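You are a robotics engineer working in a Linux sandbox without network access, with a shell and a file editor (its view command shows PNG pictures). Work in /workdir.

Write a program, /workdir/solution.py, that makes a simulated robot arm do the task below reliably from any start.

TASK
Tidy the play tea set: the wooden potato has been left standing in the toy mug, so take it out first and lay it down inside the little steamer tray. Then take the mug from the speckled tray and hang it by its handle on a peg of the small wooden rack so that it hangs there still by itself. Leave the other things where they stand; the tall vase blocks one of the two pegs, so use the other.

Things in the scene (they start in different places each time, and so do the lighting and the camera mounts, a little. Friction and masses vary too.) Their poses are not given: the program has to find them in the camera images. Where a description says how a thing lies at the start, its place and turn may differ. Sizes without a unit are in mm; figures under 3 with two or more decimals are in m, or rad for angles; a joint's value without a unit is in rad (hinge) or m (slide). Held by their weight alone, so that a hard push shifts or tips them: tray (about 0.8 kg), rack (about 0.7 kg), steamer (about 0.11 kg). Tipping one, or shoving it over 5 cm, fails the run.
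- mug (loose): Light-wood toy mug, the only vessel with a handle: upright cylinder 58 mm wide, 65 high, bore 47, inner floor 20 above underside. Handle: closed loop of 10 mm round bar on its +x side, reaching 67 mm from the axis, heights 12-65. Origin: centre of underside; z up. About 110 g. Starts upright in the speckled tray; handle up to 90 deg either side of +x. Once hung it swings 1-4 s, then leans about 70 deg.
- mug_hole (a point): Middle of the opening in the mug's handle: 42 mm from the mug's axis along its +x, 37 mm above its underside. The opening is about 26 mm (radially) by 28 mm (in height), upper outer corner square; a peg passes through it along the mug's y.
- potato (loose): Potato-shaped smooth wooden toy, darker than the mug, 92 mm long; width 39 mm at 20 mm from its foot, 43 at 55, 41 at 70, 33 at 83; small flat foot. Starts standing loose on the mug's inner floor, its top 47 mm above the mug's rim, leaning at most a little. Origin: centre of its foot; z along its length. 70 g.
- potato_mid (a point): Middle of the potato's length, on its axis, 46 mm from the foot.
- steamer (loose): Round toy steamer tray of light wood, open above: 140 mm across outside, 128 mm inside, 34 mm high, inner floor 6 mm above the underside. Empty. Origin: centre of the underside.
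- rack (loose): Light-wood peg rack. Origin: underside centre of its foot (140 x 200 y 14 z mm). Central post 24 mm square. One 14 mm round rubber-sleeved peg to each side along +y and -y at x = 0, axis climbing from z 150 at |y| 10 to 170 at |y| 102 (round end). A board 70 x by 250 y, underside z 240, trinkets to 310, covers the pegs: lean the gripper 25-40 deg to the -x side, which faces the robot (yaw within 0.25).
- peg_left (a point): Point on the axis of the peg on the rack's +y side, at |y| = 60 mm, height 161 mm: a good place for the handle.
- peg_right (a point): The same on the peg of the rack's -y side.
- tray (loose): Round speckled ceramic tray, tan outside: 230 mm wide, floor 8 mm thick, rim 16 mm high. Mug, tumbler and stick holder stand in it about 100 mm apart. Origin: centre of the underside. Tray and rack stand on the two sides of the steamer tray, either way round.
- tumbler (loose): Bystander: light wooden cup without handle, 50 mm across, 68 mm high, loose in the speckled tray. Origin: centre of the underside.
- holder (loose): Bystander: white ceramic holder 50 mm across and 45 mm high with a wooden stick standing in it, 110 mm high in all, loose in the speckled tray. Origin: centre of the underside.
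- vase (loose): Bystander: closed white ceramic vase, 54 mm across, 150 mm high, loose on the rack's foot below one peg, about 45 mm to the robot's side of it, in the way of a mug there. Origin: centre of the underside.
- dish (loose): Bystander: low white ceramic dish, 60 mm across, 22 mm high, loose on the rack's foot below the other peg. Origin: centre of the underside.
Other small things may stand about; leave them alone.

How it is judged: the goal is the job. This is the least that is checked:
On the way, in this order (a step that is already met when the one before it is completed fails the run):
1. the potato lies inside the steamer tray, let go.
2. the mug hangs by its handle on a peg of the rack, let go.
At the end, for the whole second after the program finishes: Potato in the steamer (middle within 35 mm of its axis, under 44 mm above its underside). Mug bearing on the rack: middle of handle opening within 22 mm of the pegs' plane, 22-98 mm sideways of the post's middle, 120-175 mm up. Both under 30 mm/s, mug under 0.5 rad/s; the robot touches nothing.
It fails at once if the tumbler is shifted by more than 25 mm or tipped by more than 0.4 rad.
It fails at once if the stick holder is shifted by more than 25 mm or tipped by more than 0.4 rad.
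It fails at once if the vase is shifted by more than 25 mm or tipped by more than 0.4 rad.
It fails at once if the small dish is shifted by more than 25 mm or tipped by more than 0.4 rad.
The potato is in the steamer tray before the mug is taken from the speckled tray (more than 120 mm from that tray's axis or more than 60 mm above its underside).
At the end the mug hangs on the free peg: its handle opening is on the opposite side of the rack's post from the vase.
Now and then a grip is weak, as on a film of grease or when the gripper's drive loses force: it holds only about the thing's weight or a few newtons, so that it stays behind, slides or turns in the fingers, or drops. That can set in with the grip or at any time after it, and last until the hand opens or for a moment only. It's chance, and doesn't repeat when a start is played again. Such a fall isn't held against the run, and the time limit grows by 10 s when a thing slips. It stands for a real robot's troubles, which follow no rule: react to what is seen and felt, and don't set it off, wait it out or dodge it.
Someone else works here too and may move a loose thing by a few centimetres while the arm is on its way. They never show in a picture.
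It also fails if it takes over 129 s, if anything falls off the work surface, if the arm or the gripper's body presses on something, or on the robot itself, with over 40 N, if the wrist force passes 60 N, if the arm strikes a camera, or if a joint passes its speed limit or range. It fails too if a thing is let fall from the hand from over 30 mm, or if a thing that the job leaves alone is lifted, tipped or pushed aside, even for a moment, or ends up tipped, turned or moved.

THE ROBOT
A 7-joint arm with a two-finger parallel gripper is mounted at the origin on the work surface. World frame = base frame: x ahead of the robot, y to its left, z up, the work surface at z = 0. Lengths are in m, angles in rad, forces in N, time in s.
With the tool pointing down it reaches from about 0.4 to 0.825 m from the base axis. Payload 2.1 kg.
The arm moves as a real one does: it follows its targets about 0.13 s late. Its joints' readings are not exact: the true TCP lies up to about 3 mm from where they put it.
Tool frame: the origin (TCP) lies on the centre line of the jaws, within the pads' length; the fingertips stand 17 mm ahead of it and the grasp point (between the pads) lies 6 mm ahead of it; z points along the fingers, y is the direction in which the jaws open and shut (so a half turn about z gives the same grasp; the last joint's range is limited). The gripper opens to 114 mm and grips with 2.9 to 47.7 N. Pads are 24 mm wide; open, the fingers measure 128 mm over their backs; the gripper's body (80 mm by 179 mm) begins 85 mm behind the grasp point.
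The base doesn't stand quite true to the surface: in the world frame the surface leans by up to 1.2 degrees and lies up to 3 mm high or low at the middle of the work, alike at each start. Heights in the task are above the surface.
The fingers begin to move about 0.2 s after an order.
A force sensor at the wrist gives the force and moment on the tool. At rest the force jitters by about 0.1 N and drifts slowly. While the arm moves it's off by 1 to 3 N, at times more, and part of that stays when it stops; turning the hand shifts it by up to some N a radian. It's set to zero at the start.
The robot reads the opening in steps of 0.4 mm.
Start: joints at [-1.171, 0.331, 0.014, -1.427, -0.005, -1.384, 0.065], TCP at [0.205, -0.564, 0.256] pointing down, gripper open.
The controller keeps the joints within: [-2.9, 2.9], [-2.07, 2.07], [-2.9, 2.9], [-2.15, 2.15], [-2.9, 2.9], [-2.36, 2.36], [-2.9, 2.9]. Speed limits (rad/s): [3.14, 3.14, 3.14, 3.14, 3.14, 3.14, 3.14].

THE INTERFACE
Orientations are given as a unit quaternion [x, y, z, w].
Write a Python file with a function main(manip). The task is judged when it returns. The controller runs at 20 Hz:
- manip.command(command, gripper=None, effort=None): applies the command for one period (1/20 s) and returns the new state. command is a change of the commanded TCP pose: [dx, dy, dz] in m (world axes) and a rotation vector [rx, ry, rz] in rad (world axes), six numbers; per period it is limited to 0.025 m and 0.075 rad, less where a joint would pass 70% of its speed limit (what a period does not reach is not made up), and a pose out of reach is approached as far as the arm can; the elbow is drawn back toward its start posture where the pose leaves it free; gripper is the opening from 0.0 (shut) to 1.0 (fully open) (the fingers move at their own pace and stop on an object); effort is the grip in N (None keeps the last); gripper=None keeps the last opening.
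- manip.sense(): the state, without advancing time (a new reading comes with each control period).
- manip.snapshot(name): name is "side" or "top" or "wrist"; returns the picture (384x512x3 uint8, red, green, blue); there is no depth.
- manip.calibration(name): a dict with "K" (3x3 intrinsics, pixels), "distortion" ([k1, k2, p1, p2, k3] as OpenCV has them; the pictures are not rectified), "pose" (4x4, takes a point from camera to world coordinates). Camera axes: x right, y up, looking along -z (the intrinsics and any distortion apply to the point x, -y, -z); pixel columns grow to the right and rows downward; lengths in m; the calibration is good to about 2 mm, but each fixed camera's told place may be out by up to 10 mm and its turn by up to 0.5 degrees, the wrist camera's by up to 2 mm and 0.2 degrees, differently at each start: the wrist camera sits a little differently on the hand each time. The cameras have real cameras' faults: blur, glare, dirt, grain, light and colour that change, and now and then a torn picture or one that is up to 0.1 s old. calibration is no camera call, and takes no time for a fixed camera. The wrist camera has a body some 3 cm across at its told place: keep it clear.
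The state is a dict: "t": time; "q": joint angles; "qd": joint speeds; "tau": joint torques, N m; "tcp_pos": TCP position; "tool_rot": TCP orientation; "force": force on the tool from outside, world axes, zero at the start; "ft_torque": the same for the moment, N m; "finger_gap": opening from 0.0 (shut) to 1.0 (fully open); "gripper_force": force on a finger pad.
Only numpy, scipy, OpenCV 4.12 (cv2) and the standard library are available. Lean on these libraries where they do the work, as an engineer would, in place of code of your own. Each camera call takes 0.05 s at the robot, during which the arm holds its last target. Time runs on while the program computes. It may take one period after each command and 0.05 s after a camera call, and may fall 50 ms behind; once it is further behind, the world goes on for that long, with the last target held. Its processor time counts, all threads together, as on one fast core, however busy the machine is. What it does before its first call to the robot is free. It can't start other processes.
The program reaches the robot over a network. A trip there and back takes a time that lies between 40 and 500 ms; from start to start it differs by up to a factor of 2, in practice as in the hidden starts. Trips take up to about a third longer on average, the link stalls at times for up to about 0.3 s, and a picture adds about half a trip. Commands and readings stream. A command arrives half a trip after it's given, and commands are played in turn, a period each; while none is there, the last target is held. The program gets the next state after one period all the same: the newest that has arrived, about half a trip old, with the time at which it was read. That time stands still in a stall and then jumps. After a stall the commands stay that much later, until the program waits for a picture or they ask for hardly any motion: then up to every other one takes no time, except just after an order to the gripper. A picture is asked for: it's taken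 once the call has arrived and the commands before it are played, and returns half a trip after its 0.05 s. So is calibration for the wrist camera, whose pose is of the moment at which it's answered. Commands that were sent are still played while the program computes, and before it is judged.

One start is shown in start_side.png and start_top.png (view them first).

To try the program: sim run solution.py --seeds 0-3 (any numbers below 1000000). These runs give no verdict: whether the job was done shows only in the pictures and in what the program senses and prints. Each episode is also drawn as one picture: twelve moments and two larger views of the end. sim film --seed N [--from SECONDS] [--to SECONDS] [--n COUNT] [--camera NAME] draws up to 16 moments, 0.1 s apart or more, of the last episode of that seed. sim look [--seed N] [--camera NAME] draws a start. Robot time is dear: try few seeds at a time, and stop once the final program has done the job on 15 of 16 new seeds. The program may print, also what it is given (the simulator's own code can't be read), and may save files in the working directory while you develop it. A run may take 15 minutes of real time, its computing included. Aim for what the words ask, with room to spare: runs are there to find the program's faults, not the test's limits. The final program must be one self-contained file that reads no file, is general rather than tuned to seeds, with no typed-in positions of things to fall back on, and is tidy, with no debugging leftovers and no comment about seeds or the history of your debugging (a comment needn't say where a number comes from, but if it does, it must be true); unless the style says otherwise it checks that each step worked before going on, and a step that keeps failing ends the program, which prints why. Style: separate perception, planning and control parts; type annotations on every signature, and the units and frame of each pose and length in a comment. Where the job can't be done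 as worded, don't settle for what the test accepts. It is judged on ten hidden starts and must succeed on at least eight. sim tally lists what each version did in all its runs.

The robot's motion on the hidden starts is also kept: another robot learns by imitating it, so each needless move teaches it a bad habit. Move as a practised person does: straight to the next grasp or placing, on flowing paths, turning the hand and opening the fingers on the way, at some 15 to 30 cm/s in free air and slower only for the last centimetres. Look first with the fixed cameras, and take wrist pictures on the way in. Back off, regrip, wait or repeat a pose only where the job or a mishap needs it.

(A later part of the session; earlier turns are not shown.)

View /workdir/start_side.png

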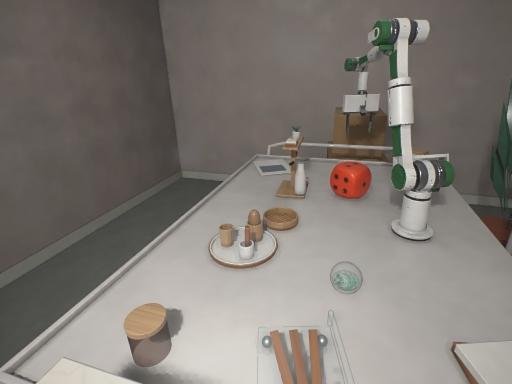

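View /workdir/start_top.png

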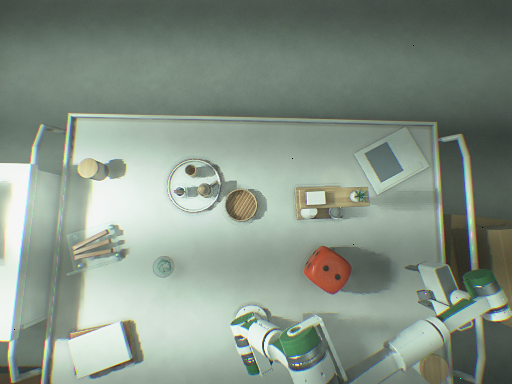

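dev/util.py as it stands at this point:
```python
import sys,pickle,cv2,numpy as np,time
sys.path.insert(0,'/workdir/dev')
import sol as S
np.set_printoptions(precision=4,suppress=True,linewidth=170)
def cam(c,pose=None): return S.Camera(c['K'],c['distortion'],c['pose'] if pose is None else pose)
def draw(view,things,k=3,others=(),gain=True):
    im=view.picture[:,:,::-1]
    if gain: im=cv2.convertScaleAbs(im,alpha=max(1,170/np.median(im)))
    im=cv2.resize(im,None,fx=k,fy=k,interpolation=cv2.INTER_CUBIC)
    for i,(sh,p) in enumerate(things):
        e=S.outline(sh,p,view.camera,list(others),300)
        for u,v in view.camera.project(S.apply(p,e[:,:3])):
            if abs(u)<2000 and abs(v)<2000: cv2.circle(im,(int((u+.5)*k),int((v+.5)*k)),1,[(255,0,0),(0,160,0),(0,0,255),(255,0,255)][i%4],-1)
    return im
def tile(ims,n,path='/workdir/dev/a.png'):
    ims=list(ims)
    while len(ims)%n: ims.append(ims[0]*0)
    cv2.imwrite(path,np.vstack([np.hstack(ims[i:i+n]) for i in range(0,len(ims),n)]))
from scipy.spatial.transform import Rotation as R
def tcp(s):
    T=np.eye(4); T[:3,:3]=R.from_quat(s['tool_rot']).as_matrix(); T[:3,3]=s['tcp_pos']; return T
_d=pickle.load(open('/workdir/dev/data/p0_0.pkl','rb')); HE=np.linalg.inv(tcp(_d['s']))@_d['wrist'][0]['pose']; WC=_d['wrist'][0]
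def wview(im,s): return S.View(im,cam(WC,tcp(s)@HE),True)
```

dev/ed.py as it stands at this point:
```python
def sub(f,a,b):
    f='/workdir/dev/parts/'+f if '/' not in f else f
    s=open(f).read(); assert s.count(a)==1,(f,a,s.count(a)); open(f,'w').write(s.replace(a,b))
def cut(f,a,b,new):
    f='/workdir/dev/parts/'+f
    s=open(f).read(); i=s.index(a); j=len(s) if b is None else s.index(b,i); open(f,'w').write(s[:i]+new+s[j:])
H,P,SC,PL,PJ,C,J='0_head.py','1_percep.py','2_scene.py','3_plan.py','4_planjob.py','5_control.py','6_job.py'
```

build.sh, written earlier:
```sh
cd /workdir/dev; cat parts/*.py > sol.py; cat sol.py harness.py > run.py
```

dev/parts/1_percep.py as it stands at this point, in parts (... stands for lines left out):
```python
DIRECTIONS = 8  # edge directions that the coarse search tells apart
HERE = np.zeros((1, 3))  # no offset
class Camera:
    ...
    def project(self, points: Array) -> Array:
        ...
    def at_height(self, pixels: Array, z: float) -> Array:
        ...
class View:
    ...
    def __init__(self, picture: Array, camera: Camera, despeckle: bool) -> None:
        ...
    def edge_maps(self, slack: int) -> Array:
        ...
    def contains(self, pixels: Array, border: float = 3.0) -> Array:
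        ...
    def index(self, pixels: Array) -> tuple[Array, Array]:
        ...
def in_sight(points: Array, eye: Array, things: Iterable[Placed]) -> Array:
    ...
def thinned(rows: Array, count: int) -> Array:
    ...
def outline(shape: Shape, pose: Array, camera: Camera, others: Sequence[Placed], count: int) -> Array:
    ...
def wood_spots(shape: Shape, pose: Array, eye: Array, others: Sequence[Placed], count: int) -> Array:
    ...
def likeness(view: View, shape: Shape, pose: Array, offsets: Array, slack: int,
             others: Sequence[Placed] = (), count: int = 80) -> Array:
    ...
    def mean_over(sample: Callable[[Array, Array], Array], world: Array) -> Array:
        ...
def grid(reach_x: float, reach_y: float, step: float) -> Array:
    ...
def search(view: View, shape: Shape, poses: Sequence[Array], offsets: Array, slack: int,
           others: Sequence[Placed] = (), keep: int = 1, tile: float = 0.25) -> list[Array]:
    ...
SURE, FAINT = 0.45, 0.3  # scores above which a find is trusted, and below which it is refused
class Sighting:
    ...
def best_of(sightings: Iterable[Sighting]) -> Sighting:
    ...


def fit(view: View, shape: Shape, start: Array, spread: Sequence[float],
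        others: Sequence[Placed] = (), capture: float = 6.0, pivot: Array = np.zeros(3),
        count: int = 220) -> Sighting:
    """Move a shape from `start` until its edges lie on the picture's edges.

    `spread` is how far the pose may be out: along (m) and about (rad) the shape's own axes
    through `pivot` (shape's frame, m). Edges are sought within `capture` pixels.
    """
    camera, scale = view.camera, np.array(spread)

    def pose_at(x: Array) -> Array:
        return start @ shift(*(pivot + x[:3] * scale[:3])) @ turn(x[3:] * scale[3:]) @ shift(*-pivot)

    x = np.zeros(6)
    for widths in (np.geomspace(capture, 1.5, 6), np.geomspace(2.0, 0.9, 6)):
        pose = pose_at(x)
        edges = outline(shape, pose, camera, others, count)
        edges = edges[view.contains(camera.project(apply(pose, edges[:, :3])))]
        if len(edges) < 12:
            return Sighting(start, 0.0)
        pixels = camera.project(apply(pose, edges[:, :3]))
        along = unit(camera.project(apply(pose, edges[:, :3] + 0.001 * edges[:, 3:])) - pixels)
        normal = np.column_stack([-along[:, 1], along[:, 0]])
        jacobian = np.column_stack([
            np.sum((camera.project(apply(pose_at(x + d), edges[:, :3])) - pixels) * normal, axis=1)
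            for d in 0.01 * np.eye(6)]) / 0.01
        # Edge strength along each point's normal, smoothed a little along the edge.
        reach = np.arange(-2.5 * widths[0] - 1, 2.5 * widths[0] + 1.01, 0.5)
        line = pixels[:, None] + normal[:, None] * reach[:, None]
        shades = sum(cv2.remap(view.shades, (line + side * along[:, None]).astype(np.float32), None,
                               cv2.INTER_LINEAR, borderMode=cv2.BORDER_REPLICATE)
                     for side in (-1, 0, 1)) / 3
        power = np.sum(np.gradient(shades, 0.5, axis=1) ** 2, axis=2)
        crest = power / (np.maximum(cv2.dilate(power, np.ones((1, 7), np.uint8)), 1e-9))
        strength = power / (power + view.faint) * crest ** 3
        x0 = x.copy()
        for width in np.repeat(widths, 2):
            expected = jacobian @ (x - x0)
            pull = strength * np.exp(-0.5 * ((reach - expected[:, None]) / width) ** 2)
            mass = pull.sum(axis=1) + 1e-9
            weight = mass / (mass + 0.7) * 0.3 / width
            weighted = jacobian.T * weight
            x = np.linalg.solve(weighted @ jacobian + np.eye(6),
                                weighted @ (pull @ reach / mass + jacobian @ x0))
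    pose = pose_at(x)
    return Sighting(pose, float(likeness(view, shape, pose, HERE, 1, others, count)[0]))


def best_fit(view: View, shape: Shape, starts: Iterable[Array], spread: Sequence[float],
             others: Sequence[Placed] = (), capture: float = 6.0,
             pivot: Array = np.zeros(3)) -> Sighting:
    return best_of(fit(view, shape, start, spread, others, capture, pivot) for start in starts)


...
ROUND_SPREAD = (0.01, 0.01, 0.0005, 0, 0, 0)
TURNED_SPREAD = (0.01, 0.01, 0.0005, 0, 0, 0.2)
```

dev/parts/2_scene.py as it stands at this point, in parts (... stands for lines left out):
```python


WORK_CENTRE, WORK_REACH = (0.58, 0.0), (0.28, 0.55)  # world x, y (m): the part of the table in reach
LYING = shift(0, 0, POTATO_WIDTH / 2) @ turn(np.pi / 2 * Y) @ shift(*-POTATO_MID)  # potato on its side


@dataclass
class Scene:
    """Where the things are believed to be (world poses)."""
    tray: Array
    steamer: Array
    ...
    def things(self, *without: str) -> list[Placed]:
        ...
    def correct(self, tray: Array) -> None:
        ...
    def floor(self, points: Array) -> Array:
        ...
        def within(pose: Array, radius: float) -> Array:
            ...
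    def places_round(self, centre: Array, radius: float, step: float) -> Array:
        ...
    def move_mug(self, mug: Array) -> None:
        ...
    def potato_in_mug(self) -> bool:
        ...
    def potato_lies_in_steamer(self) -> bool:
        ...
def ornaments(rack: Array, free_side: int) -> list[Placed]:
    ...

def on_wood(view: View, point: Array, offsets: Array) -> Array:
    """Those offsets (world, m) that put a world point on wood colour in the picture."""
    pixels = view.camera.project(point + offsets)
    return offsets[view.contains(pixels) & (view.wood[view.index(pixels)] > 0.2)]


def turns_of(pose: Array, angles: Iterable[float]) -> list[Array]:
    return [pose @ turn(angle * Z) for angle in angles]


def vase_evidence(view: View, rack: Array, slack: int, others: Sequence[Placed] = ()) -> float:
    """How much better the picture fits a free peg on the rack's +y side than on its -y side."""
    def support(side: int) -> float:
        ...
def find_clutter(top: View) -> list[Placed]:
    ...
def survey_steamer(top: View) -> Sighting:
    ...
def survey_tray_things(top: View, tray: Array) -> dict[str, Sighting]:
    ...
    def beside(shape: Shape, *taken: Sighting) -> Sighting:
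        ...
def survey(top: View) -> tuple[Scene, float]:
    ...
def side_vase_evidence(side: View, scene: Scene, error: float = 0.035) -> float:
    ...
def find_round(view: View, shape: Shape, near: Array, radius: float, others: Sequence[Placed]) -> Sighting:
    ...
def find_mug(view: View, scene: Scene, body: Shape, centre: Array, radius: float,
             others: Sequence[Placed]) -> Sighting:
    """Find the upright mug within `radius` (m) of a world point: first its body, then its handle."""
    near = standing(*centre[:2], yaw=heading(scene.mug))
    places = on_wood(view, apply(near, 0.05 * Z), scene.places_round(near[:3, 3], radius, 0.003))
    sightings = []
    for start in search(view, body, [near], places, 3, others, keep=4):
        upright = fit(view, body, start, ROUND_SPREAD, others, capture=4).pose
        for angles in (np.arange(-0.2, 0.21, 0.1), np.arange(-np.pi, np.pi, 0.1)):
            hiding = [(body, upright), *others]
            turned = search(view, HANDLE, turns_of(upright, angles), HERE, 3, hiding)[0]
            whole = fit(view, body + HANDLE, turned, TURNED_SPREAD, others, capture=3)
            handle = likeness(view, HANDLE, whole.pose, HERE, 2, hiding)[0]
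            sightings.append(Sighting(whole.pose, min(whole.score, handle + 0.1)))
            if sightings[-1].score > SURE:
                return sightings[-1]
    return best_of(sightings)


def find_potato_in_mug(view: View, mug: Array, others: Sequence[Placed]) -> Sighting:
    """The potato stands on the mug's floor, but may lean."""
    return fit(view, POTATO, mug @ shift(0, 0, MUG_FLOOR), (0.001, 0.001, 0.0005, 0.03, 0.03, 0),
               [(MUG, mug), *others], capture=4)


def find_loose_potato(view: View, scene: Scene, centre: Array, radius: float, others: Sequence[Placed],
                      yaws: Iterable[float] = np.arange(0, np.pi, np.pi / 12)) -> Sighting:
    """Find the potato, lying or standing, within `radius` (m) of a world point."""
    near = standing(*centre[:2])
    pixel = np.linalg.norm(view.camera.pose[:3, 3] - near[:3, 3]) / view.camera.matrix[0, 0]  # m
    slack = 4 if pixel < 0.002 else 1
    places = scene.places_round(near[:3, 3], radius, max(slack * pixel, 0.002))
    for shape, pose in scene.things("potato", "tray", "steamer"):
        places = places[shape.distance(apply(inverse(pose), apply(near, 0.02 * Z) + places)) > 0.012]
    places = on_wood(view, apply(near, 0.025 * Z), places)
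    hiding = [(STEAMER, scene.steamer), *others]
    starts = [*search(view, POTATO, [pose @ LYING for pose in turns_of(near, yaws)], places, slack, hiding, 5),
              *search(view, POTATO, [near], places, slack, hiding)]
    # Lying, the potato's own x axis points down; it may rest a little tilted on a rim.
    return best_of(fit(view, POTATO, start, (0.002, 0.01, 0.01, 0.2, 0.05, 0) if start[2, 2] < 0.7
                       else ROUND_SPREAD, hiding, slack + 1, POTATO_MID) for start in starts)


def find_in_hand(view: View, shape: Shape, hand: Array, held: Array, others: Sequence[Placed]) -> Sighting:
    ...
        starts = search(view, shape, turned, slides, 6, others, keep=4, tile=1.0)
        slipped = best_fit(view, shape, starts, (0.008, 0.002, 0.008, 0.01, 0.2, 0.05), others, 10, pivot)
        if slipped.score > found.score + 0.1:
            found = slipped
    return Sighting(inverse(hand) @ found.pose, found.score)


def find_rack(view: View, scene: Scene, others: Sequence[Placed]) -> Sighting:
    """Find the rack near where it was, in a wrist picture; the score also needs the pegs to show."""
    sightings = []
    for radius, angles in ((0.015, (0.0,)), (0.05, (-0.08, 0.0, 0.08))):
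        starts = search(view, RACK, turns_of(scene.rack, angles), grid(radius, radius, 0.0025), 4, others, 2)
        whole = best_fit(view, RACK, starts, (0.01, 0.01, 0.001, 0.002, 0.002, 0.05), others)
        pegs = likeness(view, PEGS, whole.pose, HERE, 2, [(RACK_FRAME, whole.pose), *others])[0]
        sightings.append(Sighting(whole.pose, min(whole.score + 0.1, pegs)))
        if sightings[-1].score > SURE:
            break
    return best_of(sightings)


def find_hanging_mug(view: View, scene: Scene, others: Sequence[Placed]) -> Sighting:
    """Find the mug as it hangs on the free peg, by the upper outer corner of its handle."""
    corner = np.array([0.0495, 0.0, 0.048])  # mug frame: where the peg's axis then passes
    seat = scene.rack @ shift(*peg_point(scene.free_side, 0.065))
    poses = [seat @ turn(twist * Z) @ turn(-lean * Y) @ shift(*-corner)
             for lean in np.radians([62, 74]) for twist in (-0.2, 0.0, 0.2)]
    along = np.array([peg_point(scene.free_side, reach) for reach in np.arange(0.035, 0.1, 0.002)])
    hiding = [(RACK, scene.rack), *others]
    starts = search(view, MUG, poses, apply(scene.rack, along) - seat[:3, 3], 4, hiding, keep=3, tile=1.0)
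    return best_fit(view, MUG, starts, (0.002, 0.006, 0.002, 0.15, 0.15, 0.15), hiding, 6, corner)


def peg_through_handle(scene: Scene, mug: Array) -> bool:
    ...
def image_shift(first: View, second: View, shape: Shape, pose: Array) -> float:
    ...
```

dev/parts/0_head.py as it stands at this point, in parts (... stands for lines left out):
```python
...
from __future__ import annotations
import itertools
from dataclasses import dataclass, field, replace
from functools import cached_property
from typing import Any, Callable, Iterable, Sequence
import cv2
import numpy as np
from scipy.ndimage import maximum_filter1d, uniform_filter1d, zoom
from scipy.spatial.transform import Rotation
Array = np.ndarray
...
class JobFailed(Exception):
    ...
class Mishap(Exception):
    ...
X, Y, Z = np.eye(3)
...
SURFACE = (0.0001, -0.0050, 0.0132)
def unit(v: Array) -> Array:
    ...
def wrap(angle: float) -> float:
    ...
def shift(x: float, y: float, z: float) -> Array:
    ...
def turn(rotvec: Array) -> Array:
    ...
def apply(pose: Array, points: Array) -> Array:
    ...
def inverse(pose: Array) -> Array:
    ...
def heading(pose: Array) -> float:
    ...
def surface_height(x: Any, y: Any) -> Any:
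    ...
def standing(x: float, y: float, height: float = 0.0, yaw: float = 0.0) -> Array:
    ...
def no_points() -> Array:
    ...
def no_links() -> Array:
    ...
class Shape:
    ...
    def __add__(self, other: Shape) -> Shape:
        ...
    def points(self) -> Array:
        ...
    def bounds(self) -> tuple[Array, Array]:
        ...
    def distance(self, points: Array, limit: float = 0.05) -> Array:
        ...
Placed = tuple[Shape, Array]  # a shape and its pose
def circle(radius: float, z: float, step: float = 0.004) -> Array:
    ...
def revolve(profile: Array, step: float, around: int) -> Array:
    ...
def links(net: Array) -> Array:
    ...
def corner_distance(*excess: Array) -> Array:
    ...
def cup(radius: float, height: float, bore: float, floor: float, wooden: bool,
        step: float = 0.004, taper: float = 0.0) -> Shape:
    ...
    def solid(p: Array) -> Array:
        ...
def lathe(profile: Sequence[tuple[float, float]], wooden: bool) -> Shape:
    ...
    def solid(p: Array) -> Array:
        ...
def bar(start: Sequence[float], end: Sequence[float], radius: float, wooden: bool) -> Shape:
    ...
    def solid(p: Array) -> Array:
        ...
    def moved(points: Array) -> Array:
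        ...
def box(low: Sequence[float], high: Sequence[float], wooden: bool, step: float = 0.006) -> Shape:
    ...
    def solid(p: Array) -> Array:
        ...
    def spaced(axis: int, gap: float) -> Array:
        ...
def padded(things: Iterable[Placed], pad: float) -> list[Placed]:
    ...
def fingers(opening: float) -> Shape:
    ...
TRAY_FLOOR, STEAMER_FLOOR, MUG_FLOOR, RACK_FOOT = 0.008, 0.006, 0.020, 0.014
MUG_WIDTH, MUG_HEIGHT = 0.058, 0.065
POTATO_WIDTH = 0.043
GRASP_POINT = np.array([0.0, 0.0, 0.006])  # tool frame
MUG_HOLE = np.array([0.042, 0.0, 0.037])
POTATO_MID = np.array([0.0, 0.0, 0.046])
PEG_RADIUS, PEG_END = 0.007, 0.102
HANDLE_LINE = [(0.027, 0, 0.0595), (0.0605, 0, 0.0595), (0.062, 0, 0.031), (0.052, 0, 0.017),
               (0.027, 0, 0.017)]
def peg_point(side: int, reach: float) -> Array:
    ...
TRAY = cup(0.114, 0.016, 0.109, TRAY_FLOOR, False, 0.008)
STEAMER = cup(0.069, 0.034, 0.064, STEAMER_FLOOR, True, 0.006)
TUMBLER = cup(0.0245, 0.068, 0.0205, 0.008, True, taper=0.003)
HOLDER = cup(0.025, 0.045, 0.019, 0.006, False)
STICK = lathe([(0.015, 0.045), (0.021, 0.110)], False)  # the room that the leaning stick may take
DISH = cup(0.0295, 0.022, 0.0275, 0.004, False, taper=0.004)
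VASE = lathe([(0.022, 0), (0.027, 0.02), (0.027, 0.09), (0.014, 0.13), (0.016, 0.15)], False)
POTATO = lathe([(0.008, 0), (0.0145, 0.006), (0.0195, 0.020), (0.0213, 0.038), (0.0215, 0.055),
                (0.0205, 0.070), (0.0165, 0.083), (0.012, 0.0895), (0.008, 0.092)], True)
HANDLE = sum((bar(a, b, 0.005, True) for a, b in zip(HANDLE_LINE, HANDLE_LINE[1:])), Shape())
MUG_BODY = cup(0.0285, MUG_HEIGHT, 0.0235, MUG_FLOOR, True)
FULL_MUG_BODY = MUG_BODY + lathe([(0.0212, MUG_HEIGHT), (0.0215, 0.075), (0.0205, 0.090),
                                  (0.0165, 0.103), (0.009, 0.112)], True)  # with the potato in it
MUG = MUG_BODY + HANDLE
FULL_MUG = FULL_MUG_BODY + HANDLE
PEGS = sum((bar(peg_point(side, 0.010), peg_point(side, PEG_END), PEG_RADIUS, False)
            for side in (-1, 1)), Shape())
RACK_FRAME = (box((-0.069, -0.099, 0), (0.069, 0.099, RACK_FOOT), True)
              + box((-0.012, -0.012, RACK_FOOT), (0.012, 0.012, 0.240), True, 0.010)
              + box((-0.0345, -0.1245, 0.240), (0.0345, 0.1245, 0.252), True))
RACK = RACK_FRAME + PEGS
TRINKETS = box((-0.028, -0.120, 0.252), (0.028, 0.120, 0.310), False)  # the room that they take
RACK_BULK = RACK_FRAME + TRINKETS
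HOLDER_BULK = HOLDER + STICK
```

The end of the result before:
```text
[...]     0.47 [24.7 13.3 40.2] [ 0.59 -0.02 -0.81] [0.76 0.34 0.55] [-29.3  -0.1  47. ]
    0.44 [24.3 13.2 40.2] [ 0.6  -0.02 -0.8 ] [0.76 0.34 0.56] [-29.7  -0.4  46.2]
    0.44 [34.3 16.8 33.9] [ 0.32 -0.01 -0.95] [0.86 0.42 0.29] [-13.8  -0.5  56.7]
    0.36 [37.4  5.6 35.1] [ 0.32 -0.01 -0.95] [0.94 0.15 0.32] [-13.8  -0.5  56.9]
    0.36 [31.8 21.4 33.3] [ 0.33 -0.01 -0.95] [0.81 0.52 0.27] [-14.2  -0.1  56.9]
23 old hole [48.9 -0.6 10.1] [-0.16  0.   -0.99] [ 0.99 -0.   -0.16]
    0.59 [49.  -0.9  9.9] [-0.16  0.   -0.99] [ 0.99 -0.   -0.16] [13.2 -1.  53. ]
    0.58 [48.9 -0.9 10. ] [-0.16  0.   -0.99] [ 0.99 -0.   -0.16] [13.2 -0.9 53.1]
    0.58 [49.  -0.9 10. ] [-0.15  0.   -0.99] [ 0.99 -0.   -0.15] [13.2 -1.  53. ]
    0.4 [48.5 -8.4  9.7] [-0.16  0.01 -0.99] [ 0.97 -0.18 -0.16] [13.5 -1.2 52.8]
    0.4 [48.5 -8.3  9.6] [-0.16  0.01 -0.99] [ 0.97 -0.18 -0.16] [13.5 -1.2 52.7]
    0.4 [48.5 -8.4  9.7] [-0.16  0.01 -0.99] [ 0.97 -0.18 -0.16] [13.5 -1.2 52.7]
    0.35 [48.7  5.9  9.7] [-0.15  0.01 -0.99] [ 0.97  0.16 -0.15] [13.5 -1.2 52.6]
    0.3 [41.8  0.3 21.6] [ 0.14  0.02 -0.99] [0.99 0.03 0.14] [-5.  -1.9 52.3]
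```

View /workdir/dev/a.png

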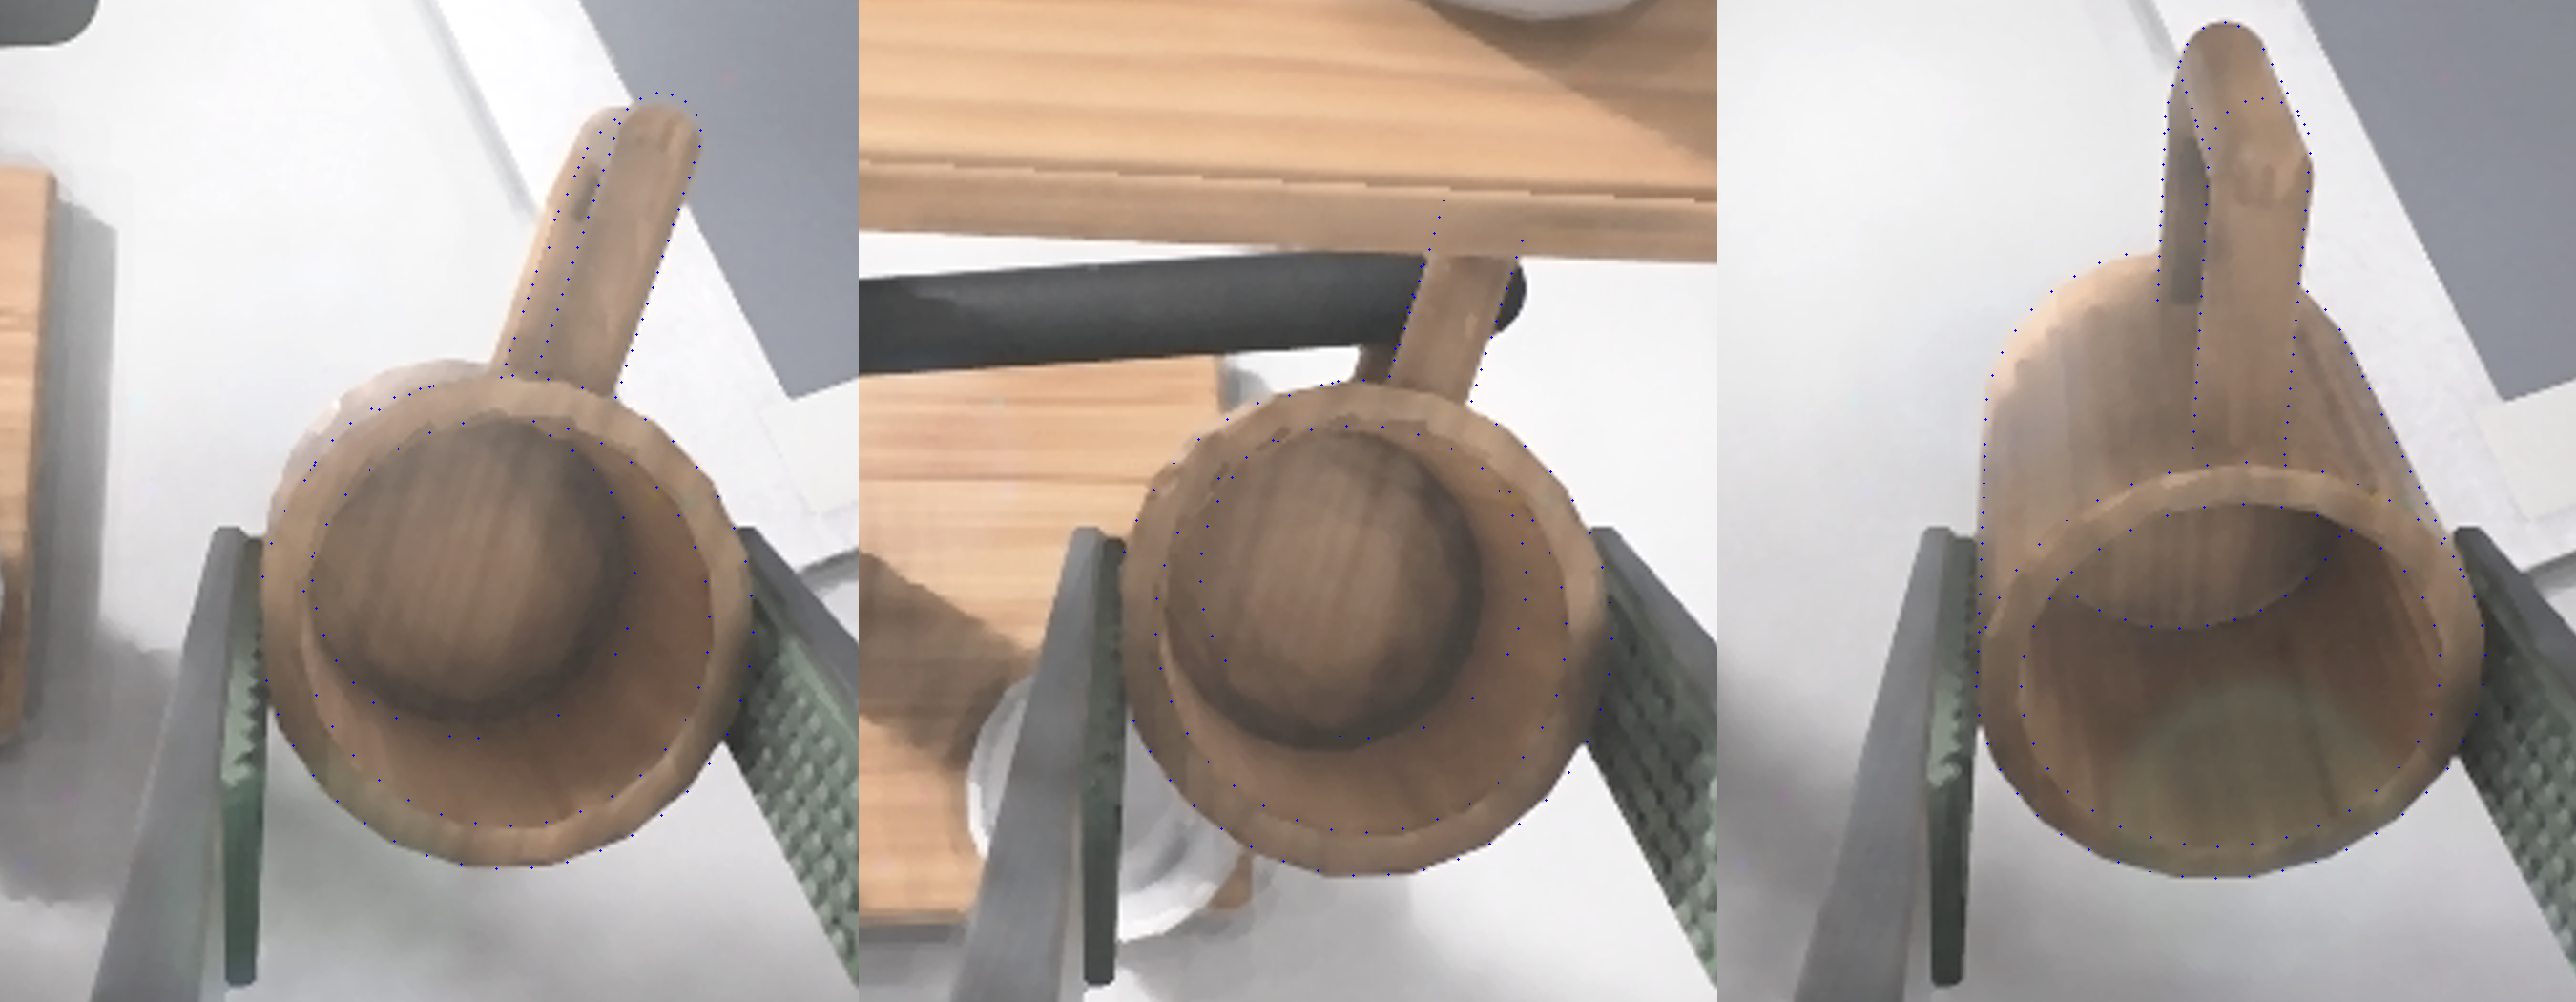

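```bash
cd /workdir/dev; ls -t data/r_*.pkl | head -20; python3 - <<'E'
from util import *
import glob
for f in sorted(glob.glob('data/r_*.pkl')):
    L=pickle.load(open(f,'rb'))
    print(f[7:12],[(c[1][0][0],c[2],round(c[4],2),round(float(np.degrees(np.arcsin(c[3][0,2]))))) for c in L['calls'] if c[0]=='find_in_hand'],'rack',[round(c[4],2) for c in L['calls'] if c[0]=='find_rack'])
    # force along y while threading
    ph=[c[2] for c in L['calls'] if c[0]=='find_in_hand' and c[1]==['MUG']]
    if len(ph)>1:
        t0,t1=L['pics'][ph[0]][2]['t'],L['pics'][ph[1]][2]['t']
        d={s['t']:s for s,_,_ in L['states'] if t0<s['t']<t1}; F=np.array([s['force'] for s in d.values()]); F-=np.median(F[:4],0)
        from scipy.ndimage import median_filter
        m=median_filter(F,(5,1),mode='nearest'); print('      maxF',np.abs(m).max(0).round(1),'last half y',np.abs(m[len(m)//2:,1]).max().round(1),'gap ptp',np.ptp([s['finger_gap']*114 for s in d.values()]).round(1), 'dur',round(t1-t0,1))
E
```

```text
data/r_35541.pkl
data/r_60491.pkl
data/r_07209.pkl
data/r_26477.pkl
data/r_36050.pkl
data/r_27022.pkl
data/r_41073.pkl
data/r_39295.pkl
data/r_99075.pkl
data/r_75347.pkl
data/r_43044.pkl
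data/r_66885.pkl
07209 [('P', 3, 0.62, 44), ('M', 6, 0.62, 1), ('M', 7, 0.71, 0)] rack [0.53]
      maxF [0.7 1.1 0.9] last half y 0.8 gap ptp 0.0 dur 3.1
26477 [('P', 2, 0.42, 44), ('M', 5, 0.58, 4), ('M', 6, 0.61, 4)] rack [0.7]
      maxF [0.9 1.  1. ] last half y 0.4 gap ptp 0.0 dur 3.9
27022 [('P', 2, 0.47, 43), ('M', 5, 0.47, 1), ('M', 6, 0.61, 1)] rack [0.46]
      maxF [1.1 0.9 0.7] last half y 0.9 gap ptp 0.0 dur 3.1
35541 [('P', 2, 0.6, 43), ('M', 5, 0.6, 1), ('M', 6, 0.57, 0)] rack [0.57]
      maxF [0.9 1.  0.5] last half y 1.0 gap ptp 0.0 dur 3.0
36050 [('P', 2, 0.57, 43), ('M', 5, 0.68, -1), ('M', 6, 0.62, -1)] rack [0.62]
      maxF [1.2 0.9 1.5] last half y 0.8 gap ptp 0.0 dur 3.6
39295 [('P', 3, 0.65, 44), ('M', 6, 0.62, 0), ('M', 7, 0.39, -1)] rack [0.69]
      maxF [1.5 0.8 0.7] last half y 0.8 gap ptp 0.0 dur 3.7
41073 [('P', 3, 0.41, 47), ('M', 6, 0.63, 0), ('M', 7, 0.54, 0)] rack [0.56]
      maxF [0.7 1.  0.5] last half y 0.8 gap ptp 0.0 dur 3.1
43044 [('P', 4, 0.52, 42), ('M', 7, 0.64, 1)] rack [0.5]
60491 [('P', 3, 0.55, 44), ('M', 6, 0.33, 35), ('M', 7, 0.57, 34), ('M', 23, 0.6, -9), ('M', 24, 0.55, -9)] rack [0.62, 0.44]
      maxF [1.3 3.  2. ] last half y 3.0 gap ptp 0.0 dur 3.1
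66885 [('P', 3, 0.47, 44), ('M', 7, 0.48, -12)] rack [0.76]
75347 [('P', 2, 0.58, 43), ('M', 5, 0.66, 1), ('M', 6, 0.42, 0)] rack [0.54]
      maxF [0.9 1.1 0.9] last half y 0.8 gap ptp 0.0 dur 3.6
99075 [('P', 3, 0.6, 43), ('M', 6, 0.7, 1), ('M', 7, 0.59, 2)] rack [0.68]
      maxF [0.9 1.1 1. ] last half y 1.1 gap ptp 0.0 dur 3.0
```

```bash
cd /workdir/dev; cp -r parts parts_v6; python3 - <<'E'
from ed import *
# --- fit about a frame
sub(P,'''        others: Sequence[Placed] = (), capture: float = 6.0, pivot: Array = np.zeros(3),
        count: int = 220) -> Sighting:''','''        others: Sequence[Placed] = (), capture: float = 6.0, about: Array = np.eye(4)) -> Sighting:''')
sub(P,'''    `spread` is how far the pose may be out: along (m) and about (rad) the shape's own axes
    through `pivot` (shape's frame, m). Edges are sought within `capture` pixels.
    """
    camera, scale = view.camera, np.array(spread)
''','''    `spread` is how far the pose may be out: along (m) and about (rad) the axes of `about`,
    a pose in the shape's frame. Edges are sought within `capture` pixels.
    """
    camera, scale, count = view.camera, np.array(spread), 220
    before, after = start @ about, inverse(about)
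''')
sub(P,"return start @ shift(*(pivot + x[:3] * scale[:3])) @ turn(x[3:] * scale[3:]) @ shift(*-pivot)","return before @ shift(*(x[:3] * scale[:3])) @ turn(x[3:] * scale[3:]) @ after")
sub(P,'''             others: Sequence[Placed] = (), capture: float = 6.0,
             pivot: Array = np.zeros(3)) -> Sighting:
    return best_of(fit(view, shape, start, spread, others, capture, pivot) for start in starts)''','''             others: Sequence[Placed] = (), capture: float = 6.0, about: Array = np.eye(4)) -> Sighting:
    return best_of(fit(view, shape, start, spread, others, capture, about) for start in starts)''')
sub(SC,"hiding, 6, corner)","hiding, 6, shift(*corner))")
sub(H,'''MUG_BODY = cup(0.0285, MUG_HEIGHT, 0.0235, MUG_FLOOR, True)
FULL_MUG_BODY = MUG_BODY + lathe([(0.0212, MUG_HEIGHT), (0.0215, 0.075), (0.0205, 0.090),
                                  (0.0165, 0.103), (0.009, 0.112)], True)  # with the potato in it
''','''MUG_WALL = cup(0.0285, MUG_HEIGHT, 0.0235, MUG_FLOOR, True)
MUG_BODY = MUG_WALL + Shape(creases=circle(0.0225, MUG_FLOOR + 0.0005))
FULL_MUG_BODY = MUG_WALL + lathe([(0.0212, MUG_HEIGHT), (0.0215, 0.075), (0.0205, 0.090),
                                  (0.0165, 0.103), (0.009, 0.112)], True)  # with the potato in it
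''')
cut(SC,"def find_loose_potato","def find_rack",'''def find_lying(view: View, shape: Shape, rests: Sequence[Array], near: Array, places: Array,
               yaws: Iterable[float], others: Sequence[Placed]) -> Sighting:
    """Find a thing that lies in one of its `rests`, at one of `yaws` (rad) and `places` (m) from `near`."""
    slack = slack_for(view, near)
    return best_of(
        best_fit(view, shape, search(view, shape, [pose @ rest for pose in turns_of(near, yaws)], places, slack,
                                     others, keep=4), (0.01, 0.01, 0.002, 0.05, 0.05, 0.2), others, slack + 1,
                 inverse(rest) @ shift(0, 0, 0.025))
        for rest in rests)


def find_loose_potato(view: View, scene: Scene, centre: Array, radius: float, others: Sequence[Placed],
                      yaws: Iterable[float] = np.arange(0, np.pi, np.pi / 12)) -> Sighting:
    """Find the potato, lying or standing, within `radius` (m) of a world point."""
    near, hiding = standing(*centre[:2]), [(STEAMER, scene.steamer), *others]
    places = open_places(view, scene, near, radius, "potato", "steamer")
    starts = search(view, POTATO, [near], places, slack_for(view, near), hiding)
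    return best_of([find_lying(view, POTATO, [LYING_POTATO], near, places, yaws, hiding),
                    best_fit(view, POTATO, starts, ROUND_SPREAD, hiding, 4)])


def find_loose_mug(view: View, scene: Scene, centre: Array, radius: float, others: Sequence[Placed]) -> Sighting:
    """Find the empty mug, standing or lying, within `radius` (m) of a world point."""
    found = find_mug(view, scene, MUG_BODY, centre, radius, others)
    if found.score < SURE:
        near = standing(*centre[:2])
        found = best_of([found, find_lying(view, MUG, LYING_MUGS, near, open_places(view, scene, near, radius, "mug"),
                                           np.arange(0, 2 * np.pi, np.pi / 12), others)])
    return found


def find_in_hand(view: View, shape: Shape, hand: Array, held: Array, others: Sequence[Placed]) -> Sighting:
    """Find a held thing, expected at `held`; that pose and the one found are in the tool frame.

    The thing's own y axis lies along the jaws. Between the pads it can turn about that axis,
    slide square to it, and roll about its own z.
    """
    start, about = hand @ held, shift(*apply(inverse(held), GRASP_POINT))

    def turned(pose: Array, axis: Array, angles: Iterable[float]) -> list[Array]:
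        return [pose @ about @ turn(angle * axis) @ inverse(about) for angle in angles]

    found = fit(view, shape, start, (0.002, 0.002, 0.001, 0.01, 0.03, 0.05), others, 8, about)
    loose = (0.006, 0.002, 0.006, 0.01, 0.15, 0.15)
    slipped = best_fit(view, shape, turned(start, Y, (-0.2, 0.2)), loose, others, 10, about)
    if max(found.score, slipped.score) < SURE + 0.05:
        slides = grid(0.027, 0.027, 0.003)[:, :2] @ hand[:3, [0, 2]].T
        starts = search(view, shape, turned(start, Y, np.arange(-1.8, 1.81, 0.2)), slides, 6, others, 4, 1.0)
        slipped = best_of([slipped, best_fit(view, shape, starts, loose, others, 10, about)])
        if shape is MUG:
            rolled = search(view, HANDLE, turns_of(slipped.pose, np.arange(-0.8, 0.81, 0.05)), HERE, 4, others)[0]
            rim = shift(0, 0, MUG_HEIGHT)
            starts = [rolled @ rim @ turn(angle * Y) @ inverse(rim) for angle in (-0.3, -0.15, 0, 0.15, 0.3)]
            slipped = best_of([slipped, best_fit(view, shape, starts, loose, others, 6, rim)])
    if slipped.score > found.score + 0.05:
        found = slipped
    return Sighting(inverse(hand) @ found.pose, found.score)


''')
sub(SC,'''LYING = shift(0, 0, POTATO_WIDTH / 2) @ turn(np.pi / 2 * Y) @ shift(*-POTATO_MID)  # potato on its side
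''','''# How things lie on their sides, relative to a level place; a mug rolls until its handle props it.
LYING_POTATO = shift(0, 0, POTATO_WIDTH / 2) @ turn(np.pi / 2 * Y) @ shift(*-POTATO_MID)
LYING_MUGS = [shift(0, 0, MUG_WIDTH / 2) @ turn(np.pi / 2 * Y) @ turn(roll * Z) @ shift(0, 0, -MUG_HEIGHT / 2)
              for roll in (-1.18, 1.18)]
''')
sub(SC,'''def turns_of(''','''def slack_for(view: View, near: Array) -> int:
    """Pixels by which a coarse search may miss an edge near a pose: more, the closer the camera."""
    return 3 if np.linalg.norm((view.camera.pose - near)[:3, 3]) < 0.6 else 1


def open_places(view: View, scene: Scene, near: Array, radius: float, *without: str) -> Array:
    """Offsets (world, m) from `near` to resting places within `radius` (m) that look like wood
    and are not taken by any thing but those named."""
    pixel = np.linalg.norm((view.camera.pose - near)[:3, 3]) / view.camera.matrix[0, 0]  # m
    places = scene.places_round(near[:3, 3], radius, max(slack_for(view, near) * pixel, 0.002))
    places = on_wood(view, apply(near, 0.03 * Z), places)
    for shape, pose in scene.things("tray", *without):
        places = places[shape.distance(apply(inverse(pose), apply(near, 0.025 * Z) + places)) > 0.015]
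    return places


def turns_of(''')
sub(SC,'''    places = on_wood(view, apply(near, 0.05 * Z), scene.places_round(near[:3, 3], radius, 0.003))
    sightings = []
    for start in search(view, body, [near], places, 3, others, keep=4):''','''    places = open_places(view, scene, near, radius, "mug", "tumbler", "holder",
                         *(["potato"] if body is FULL_MUG_BODY else []))
    sightings = []
    for start in search(view, body, [near], places, slack_for(view, near), others, keep=4):''')
E
sh build.sh; cat > t21.py <<'E'
from util import *
import glob
tot=0;n=0
for f in sorted(glob.glob('data/r_*.pkl')):
    L=pickle.load(open(f,'rb'))
    cs=[c for c in L['calls'] if c[0]=='find_in_hand' and c[1]==['MUG']]
    c=cs[0]; _,im,s=L['pics'][c[2]]; v=wview(im,s); hand=tcp(s); true=c[3]
    others=[(S.fingers(s['finger_gap']*.114),hand)]
    if f[7:12]=='60491':
        st=np.eye(4); st[:3,:3]=np.diag([1,-1,-1.]); st[:3,3]=[.005,0,.055]
        r=S.find_in_hand(v,S.MUG,hand,st,others); print('slip',r.score,r.pose[:3,2],r.pose[:3,0],S.apply(r.pose,S.MUG_HOLE)); continue
    out=[]
    for lean,dz,yaw in [(0,0,0),(.1,.002,0),(-.1,.003,.1),(-.17,.004,0),(-.3,.005,-.2),(0,.008,0),(0,0,.2),(-.45,.007,.3)]:
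        g=S.shift(*S.GRASP_POINT); st=S.shift(0,0,-dz)@g@S.turn(lean*S.Y)@S.inverse(g)@true@S.turn(yaw*S.Z)
        t=time.process_time(); r=S.find_in_hand(v,S.MUG,hand,st,others); dt=time.process_time()-t
        if not out: tot+=dt;n+=1
        e=(S.apply(r.pose,S.MUG_HOLE)-S.apply(true,S.MUG_HOLE))*1000
        out.append(f'{r.score:.2f}/{np.hypot(e[0],e[2]):4.1f}')
    print(f[7:12],*out)
print(tot/n)
E
python3 t21.py
```

```text
07209 0.61/ 0.5 0.59/ 1.1 0.61/ 0.3 0.61/ 0.6 0.49/ 9.0 0.61/ 0.7 0.61/ 0.7 0.44/ 2.3
26477 0.55/ 0.4 0.54/ 5.2 0.55/ 0.7 0.55/ 0.4 0.46/12.5 0.55/ 0.4 0.55/ 0.5 0.47/17.5
27022 0.45/ 0.0 0.46/ 0.2 0.46/ 0.8 0.46/ 0.3 0.45/ 0.1 0.46/ 0.2 0.46/ 0.1 0.28/58.1
35541 0.58/ 0.4 0.58/ 0.8 0.56/ 0.7 0.58/ 0.6 0.57/ 1.3 0.58/ 0.4 0.59/ 0.7 0.40/40.1
36050 0.67/ 0.2 0.65/ 1.0 0.66/ 1.1 0.68/ 0.1 0.47/ 9.0 0.68/ 0.0 0.68/ 0.0 0.42/ 5.7
39295 0.61/ 0.5 0.61/ 0.5 0.61/ 0.5 0.61/ 0.5 0.61/ 1.0 0.61/ 0.4 0.61/ 0.5 0.43/29.9
41073 0.59/ 0.0 0.59/ 1.2 0.57/ 0.9 0.59/ 0.1 0.56/ 0.5 0.60/ 0.2 0.59/ 0.2 0.41/12.3
43044 0.61/ 0.4 0.62/ 1.7 0.61/ 1.0 0.63/ 0.7 0.41/22.1 0.62/ 0.6 0.62/ 0.7 0.45/ 2.2
slip 0.4895643299787318 [ 0.306  -0.0811 -0.9486] [0.9102 0.3169 0.2665] [0.0375 0.0143 0.0334]
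66885 0.49/ 0.3 0.50/ 0.3 0.49/ 1.0 0.50/ 0.3 0.30/ 6.5 0.47/ 3.5 0.31/ 0.3 0.38/ 1.2
75347 0.64/ 0.7 0.63/ 0.3 0.60/ 1.7 0.63/ 0.9 0.60/ 4.5 0.64/ 0.9 0.59/ 2.5 0.40/ 8.8
99075 0.69/ 0.4 0.69/ 0.6 0.68/ 0.5 0.69/ 0.5 0.40/61.6 0.54/ 8.3 0.56/ 8.7 0.48/35.4
0.1568729555454546
```

```bash
cd /workdir/dev; python3 - <<'E'
from ed import *
cut(SC,"def find_in_hand","def find_rack",'''# A held thing has its own y axis along the jaws. Between the pads it can turn about that axis,
# slide square to it, and roll about its own z (m and rad, own axes through the grasp point).
FIRM_SPREAD, SLIPPED_SPREAD = (0.002, 0.002, 0.001, 0.01, 0.03, 0.05), (0.006, 0.002, 0.006, 0.01, 0.15, 0.15)


def slipped_poses(view: View, shape: Shape, hand: Array, held: Array, angles: Iterable[float],
                  others: Sequence[Placed]) -> list[Array]:
    """The likeliest world poses of a thing that has slid from `held` (tool frame) and turned by one of `angles`."""
    slides = grid(0.021, 0.021, 0.0015)[:, :2] @ hand[:3, [0, 2]].T
    turned = [hand @ shift(*GRASP_POINT) @ turn(angle * Y) @ shift(*-GRASP_POINT) @ held for angle in angles]
    return search(view, shape, turned, slides, 3, others, keep=5, tile=1.0)


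def find_potato_in_hand(view: View, hand: Array, held: Array, others: Sequence[Placed]) -> Sighting:
    """Find the held potato, expected at `held` (tool frame)."""
    about = shift(*apply(inverse(held), GRASP_POINT))
    found = fit(view, POTATO, hand @ held, FIRM_SPREAD, others, 8, about)
    if found.score < SURE:
        starts = slipped_poses(view, POTATO, hand, held, np.arange(-1.8, 1.81, 0.15), others)
        slipped = best_fit(view, POTATO, starts, SLIPPED_SPREAD, others, 6, about)
        if slipped.score > found.score + 0.1:
            found = slipped
    return found


def find_mug_in_hand(view: View, hand: Array, held: Array, others: Sequence[Placed]) -> Sighting:
    """Find the held mug, expected at `held` (tool frame). The place of its hole hangs on its lean,
    which shows only faintly, so a slip is always reckoned with."""
    about = shift(*apply(inverse(held), GRASP_POINT))
    firm = fit(view, MUG, hand @ held, FIRM_SPREAD, others, 8, about)
    sightings = [Sighting(firm.pose, firm.score + 0.03)]
    for start in slipped_poses(view, MUG_BODY, hand, held, np.arange(-1.2, 1.21, 0.12), others):
        body = fit(view, MUG_BODY, start, SLIPPED_SPREAD[:5] + (0,), others, 4, about)
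        if np.abs(body.pose - firm.pose)[:3, 2:].sum() > 0.04 or firm.score < SURE:
            rolled = search(view, HANDLE, turns_of(body.pose, np.arange(-0.6, 0.61, 0.1)), HERE, 5, others)[0]
            sightings.append(fit(view, MUG, rolled, SLIPPED_SPREAD, others, 5, about))
    return best_of(sightings)


''')
s=open('t21.py').read().replace("r=S.find_in_hand(v,S.MUG,hand,st,others);","r=S.find_mug_in_hand(v,hand,st,others); r.pose=S.inverse(hand)@r.pose;").replace("(-.45,.007,.3)]","(-.45,.007,.3),(.45,.007,-.3),(.8,.01,.1)]")
open('t21.py','w').write(s)
E
sh build.sh; python3 t21.py
```

```text
07209 0.64/ 0.5 0.62/ 1.1 0.64/ 0.3 0.61/ 0.7 0.61/ 0.8 0.60/ 0.8 0.60/ 0.8 0.61/ 0.6 0.61/ 0.8 0.61/ 0.7
26477 0.58/ 0.4 0.55/ 0.4 0.58/ 0.7 0.55/ 0.4 0.55/ 0.2 0.55/ 1.2 0.55/ 0.4 0.55/ 0.9 0.55/ 0.4 0.55/ 0.2
27022 0.48/ 0.0 0.45/ 0.2 0.49/ 0.8 0.46/ 0.2 0.46/ 0.3 0.46/ 0.0 0.46/ 0.1 0.46/ 0.2 0.45/ 0.1 0.45/ 0.2
35541 0.61/ 0.4 0.61/ 0.8 0.59/ 0.7 0.58/ 0.8 0.59/ 0.7 0.58/ 0.7 0.58/ 1.1 0.58/ 0.7 0.58/ 0.7 0.59/ 0.7
36050 0.70/ 0.2 0.68/ 1.0 0.69/ 1.1 0.68/ 0.1 0.67/ 0.2 0.58/12.0 0.57/ 1.1 0.68/ 0.4 0.67/ 0.3 0.68/ 0.1
39295 0.64/ 0.5 0.64/ 0.5 0.55/ 0.3 0.61/ 0.5 0.61/ 0.8 0.51/ 6.4 0.61/ 0.5 0.61/ 0.6 0.61/ 0.8 0.61/ 0.5
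41073 0.62/ 0.0 0.62/ 1.2 0.60/ 0.9 0.59/ 0.1 0.59/ 0.1 0.53/ 7.9 0.60/ 0.6 0.60/ 0.1 0.60/ 0.0 0.59/ 0.0
43044 0.64/ 0.4 0.65/ 1.7 0.64/ 1.0 0.62/ 0.6 0.62/ 0.2 0.54/ 6.2 0.62/ 0.2 0.62/ 0.1 0.63/ 0.6 0.62/ 0.5
slip 0.5478341963088096 [ 0.3107  0.0262 -0.9501] [0.8966 0.3239 0.3021] [0.0371 0.0121 0.0343]
66885 0.52/ 0.3 0.49/ 0.4 0.52/ 1.0 0.49/ 0.4 0.50/ 0.3 0.50/ 3.5 0.49/ 0.4 0.50/ 0.4 0.50/ 0.3 0.49/ 0.4
75347 0.67/ 0.7 0.66/ 0.3 0.65/ 1.3 0.64/ 1.1 0.64/ 0.9 0.58/ 5.6 0.64/ 1.2 0.64/ 1.2 0.64/ 1.6 0.65/ 1.3
99075 0.72/ 0.4 0.72/ 0.6 0.71/ 0.5 0.69/ 0.5 0.69/ 0.4 0.61/ 6.9 0.62/ 6.8 0.69/ 0.5 0.69/ 0.5 0.69/ 0.5
0.5748173824545463
```

```bash
cd /workdir/dev; python3 - <<'E'
from ed import *
cut(SC,"def find_mug_in_hand","def find_rack",'''def mug_apart(first: Array, second: Array) -> float:
    """How far (m) the ends of the mug's axis differ between two of its poses."""
    ends = np.outer([0, MUG_HEIGHT], Z)
    return float(np.linalg.norm(apply(first, ends) - apply(second, ends), axis=1).max())


def find_mug_in_hand(view: View, hand: Array, held: Array, others: Sequence[Placed]) -> Sighting:
    """Find the held mug, expected at `held` (tool frame).

    Its lean shows only faintly, so the expected pose is believed only if a free fit agrees.
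    """
    about, rolling = shift(*apply(inverse(held), GRASP_POINT)), np.arange(-0.6, 0.61, 0.1)
    firm = fit(view, MUG, hand @ held, FIRM_SPREAD, others, 8, about)
    free = fit(view, MUG, firm.pose, SLIPPED_SPREAD, others, 8, about)
    if firm.score > SURE and max(mug_apart(hand @ held, firm.pose) / 2, mug_apart(firm.pose, free.pose)) < 0.002:
        return firm
    sightings, bodies = [Sighting(firm.pose, firm.score + 0.02)], []
    for start in slipped_poses(view, MUG_BODY, hand, held, np.arange(-1.2, 1.21, 0.12), others):
        body = fit(view, MUG_BODY, start, (*SLIPPED_SPREAD[:5], 0), others, 4, about).pose
        if all(mug_apart(body, other) > 0.002 for other in bodies):
            bodies.append(body)
            rolled = search(view, HANDLE, turns_of(body, rolling), HERE, 5, others)[0]
            sightings.append(fit(view, MUG, rolled, SLIPPED_SPREAD, others, 5, about))
    return best_of(sightings)


''')
s=open('t21.py').read().replace("(0,.008,0),","(0,.008,0),(0,.004,0),(.15,.006,0),(0,.013,0),")
open('t21.py','w').write(s)
E
sh build.sh; python3 t21.py; python3 - <<'E'
from util import *
import glob
for f in sorted(glob.glob('data/r_*.pkl')):
    L=pickle.load(open(f,'rb'))
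    c=[c for c in L['calls'] if c[0]=='find_in_hand' and c[1]==['MUG']][0]; print((S.apply(c[3],S.MUG_GRIP_POINT)*1000).round(1),c[3][:3,2].round(2),c[3][:3,0].round(2))
E
```

```text
07209 0.61/ 0.5 0.61/ 1.1 0.63/ 0.3 0.61/ 0.7 0.61/ 0.8 0.60/ 0.8 0.61/ 1.0 0.60/ 0.6 0.60/ 0.8 0.49/ 1.1 0.61/ 0.6 0.61/ 0.8 0.61/ 0.8
26477 0.55/ 0.4 0.55/ 0.4 0.57/ 0.7 0.55/ 0.4 0.55/ 0.2 0.55/ 0.4 0.58/ 1.7 0.55/ 0.3 0.55/ 0.4 0.55/ 0.4 0.55/ 0.4 0.55/ 0.4 0.55/ 0.2
27022 0.47/ 0.0 0.45/ 0.2 0.48/ 0.8 0.46/ 0.2 0.46/ 0.3 0.46/ 0.0 0.45/ 1.7 0.45/ 0.3 0.46/ 0.2 0.46/ 0.1 0.46/ 0.2 0.45/ 0.1 0.45/ 0.2
35541 0.58/ 0.4 0.60/ 0.8 0.58/ 0.7 0.58/ 0.8 0.59/ 0.7 0.58/ 0.7 0.59/ 1.8 0.58/ 1.1 0.58/ 0.7 0.58/ 1.1 0.58/ 0.7 0.58/ 0.7 0.57/ 0.6
36050 0.67/ 0.2 0.68/ 0.1 0.68/ 1.1 0.68/ 0.1 0.67/ 0.2 0.68/ 0.1 0.67/ 1.4 0.67/ 0.1 0.68/ 0.0 0.45/ 1.0 0.67/ 0.2 0.67/ 0.3 0.68/ 0.1
39295 0.61/ 0.5 0.63/ 0.5 0.61/ 0.5 0.61/ 0.5 0.61/ 0.8 0.61/ 0.5 0.59/ 1.0 0.61/ 0.5 0.61/ 0.5 0.61/ 0.5 0.61/ 0.6 0.61/ 0.8 0.61/ 0.5
41073 0.59/ 0.0 0.61/ 1.2 0.60/ 0.0 0.59/ 0.1 0.59/ 0.0 0.59/ 0.1 0.57/ 1.7 0.59/ 0.1 0.60/ 0.1 0.60/ 0.6 0.59/ 0.0 0.59/ 0.0 0.59/ 0.0
43044 0.61/ 0.4 0.62/ 1.7 0.63/ 1.0 0.62/ 0.6 0.62/ 0.7 0.62/ 0.6 0.61/ 1.6 0.62/ 0.6 0.62/ 0.6 0.62/ 0.3 0.62/ 0.7 0.63/ 0.6 0.62/ 0.5
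slip 0.5478341963088096 [ 0.3107  0.0262 -0.9501] [0.8966 0.3239 0.3021] [0.0371 0.0121 0.0343]
66885 0.49/ 0.3 0.49/ 0.4 0.51/ 1.0 0.49/ 0.4 0.50/ 0.3 0.49/ 0.4 0.49/ 1.6 0.49/ 0.4 0.49/ 0.4 0.49/ 0.4 0.50/ 0.4 0.50/ 0.3 0.49/ 0.4
75347 0.64/ 0.7 0.65/ 0.3 0.65/ 1.3 0.63/ 1.1 0.64/ 0.9 0.64/ 1.1 0.63/ 1.1 0.63/ 1.1 0.63/ 1.1 0.64/ 1.0 0.64/ 1.0 0.64/ 1.6 0.65/ 1.3
99075 0.71/ 0.4 0.71/ 0.6 0.70/ 0.5 0.69/ 0.5 0.69/ 0.5 0.69/ 0.5 0.69/ 1.5 0.69/ 0.5 0.69/ 0.8 0.50/ 0.3 0.69/ 0.5 0.69/ 0.5 0.69/ 0.5
0.1727948507272733
[-0.2 -2.8  7.3] [ 0.02  0.01 -1.  ] [1.   0.   0.02]
[-0.2 -2.1  6.5] [ 0.08 -0.   -1.  ] [1.   0.   0.08]
[ 0.9 -0.9  5.6] [ 0.02  0.   -1.  ] [1.   0.   0.02]
[-0.5 -0.8  6.8] [ 0.01  0.   -1.  ] [ 1.   -0.    0.01]
[ 0.6 -2.   6.1] [-0.01  0.   -1.  ] [ 1.    0.   -0.01]
[ 1.  -1.4  7.2] [-0.  0. -1.] [ 1. -0. -0.]
[ 2.4 -1.   6.3] [ 0.  0. -1.] [ 1. -0.  0.]
[-2.5 -2.7  2. ] [ 0.01  0.01 -1.  ] [1.   0.04 0.01]
[-4.7  0.2  9.2] [ 0.58 -0.02 -0.82] [0.81 0.18 0.56]
[-3.6 -0.7  5.4] [-0.22 -0.   -0.98] [ 0.98  0.   -0.22]
[ 1.1 -1.   7.7] [ 0.02  0.01 -1.  ] [1.   0.02 0.02]
[ 1.1 -1.7  6.7] [ 0.03  0.   -1.  ] [1.   0.01 0.03]
```

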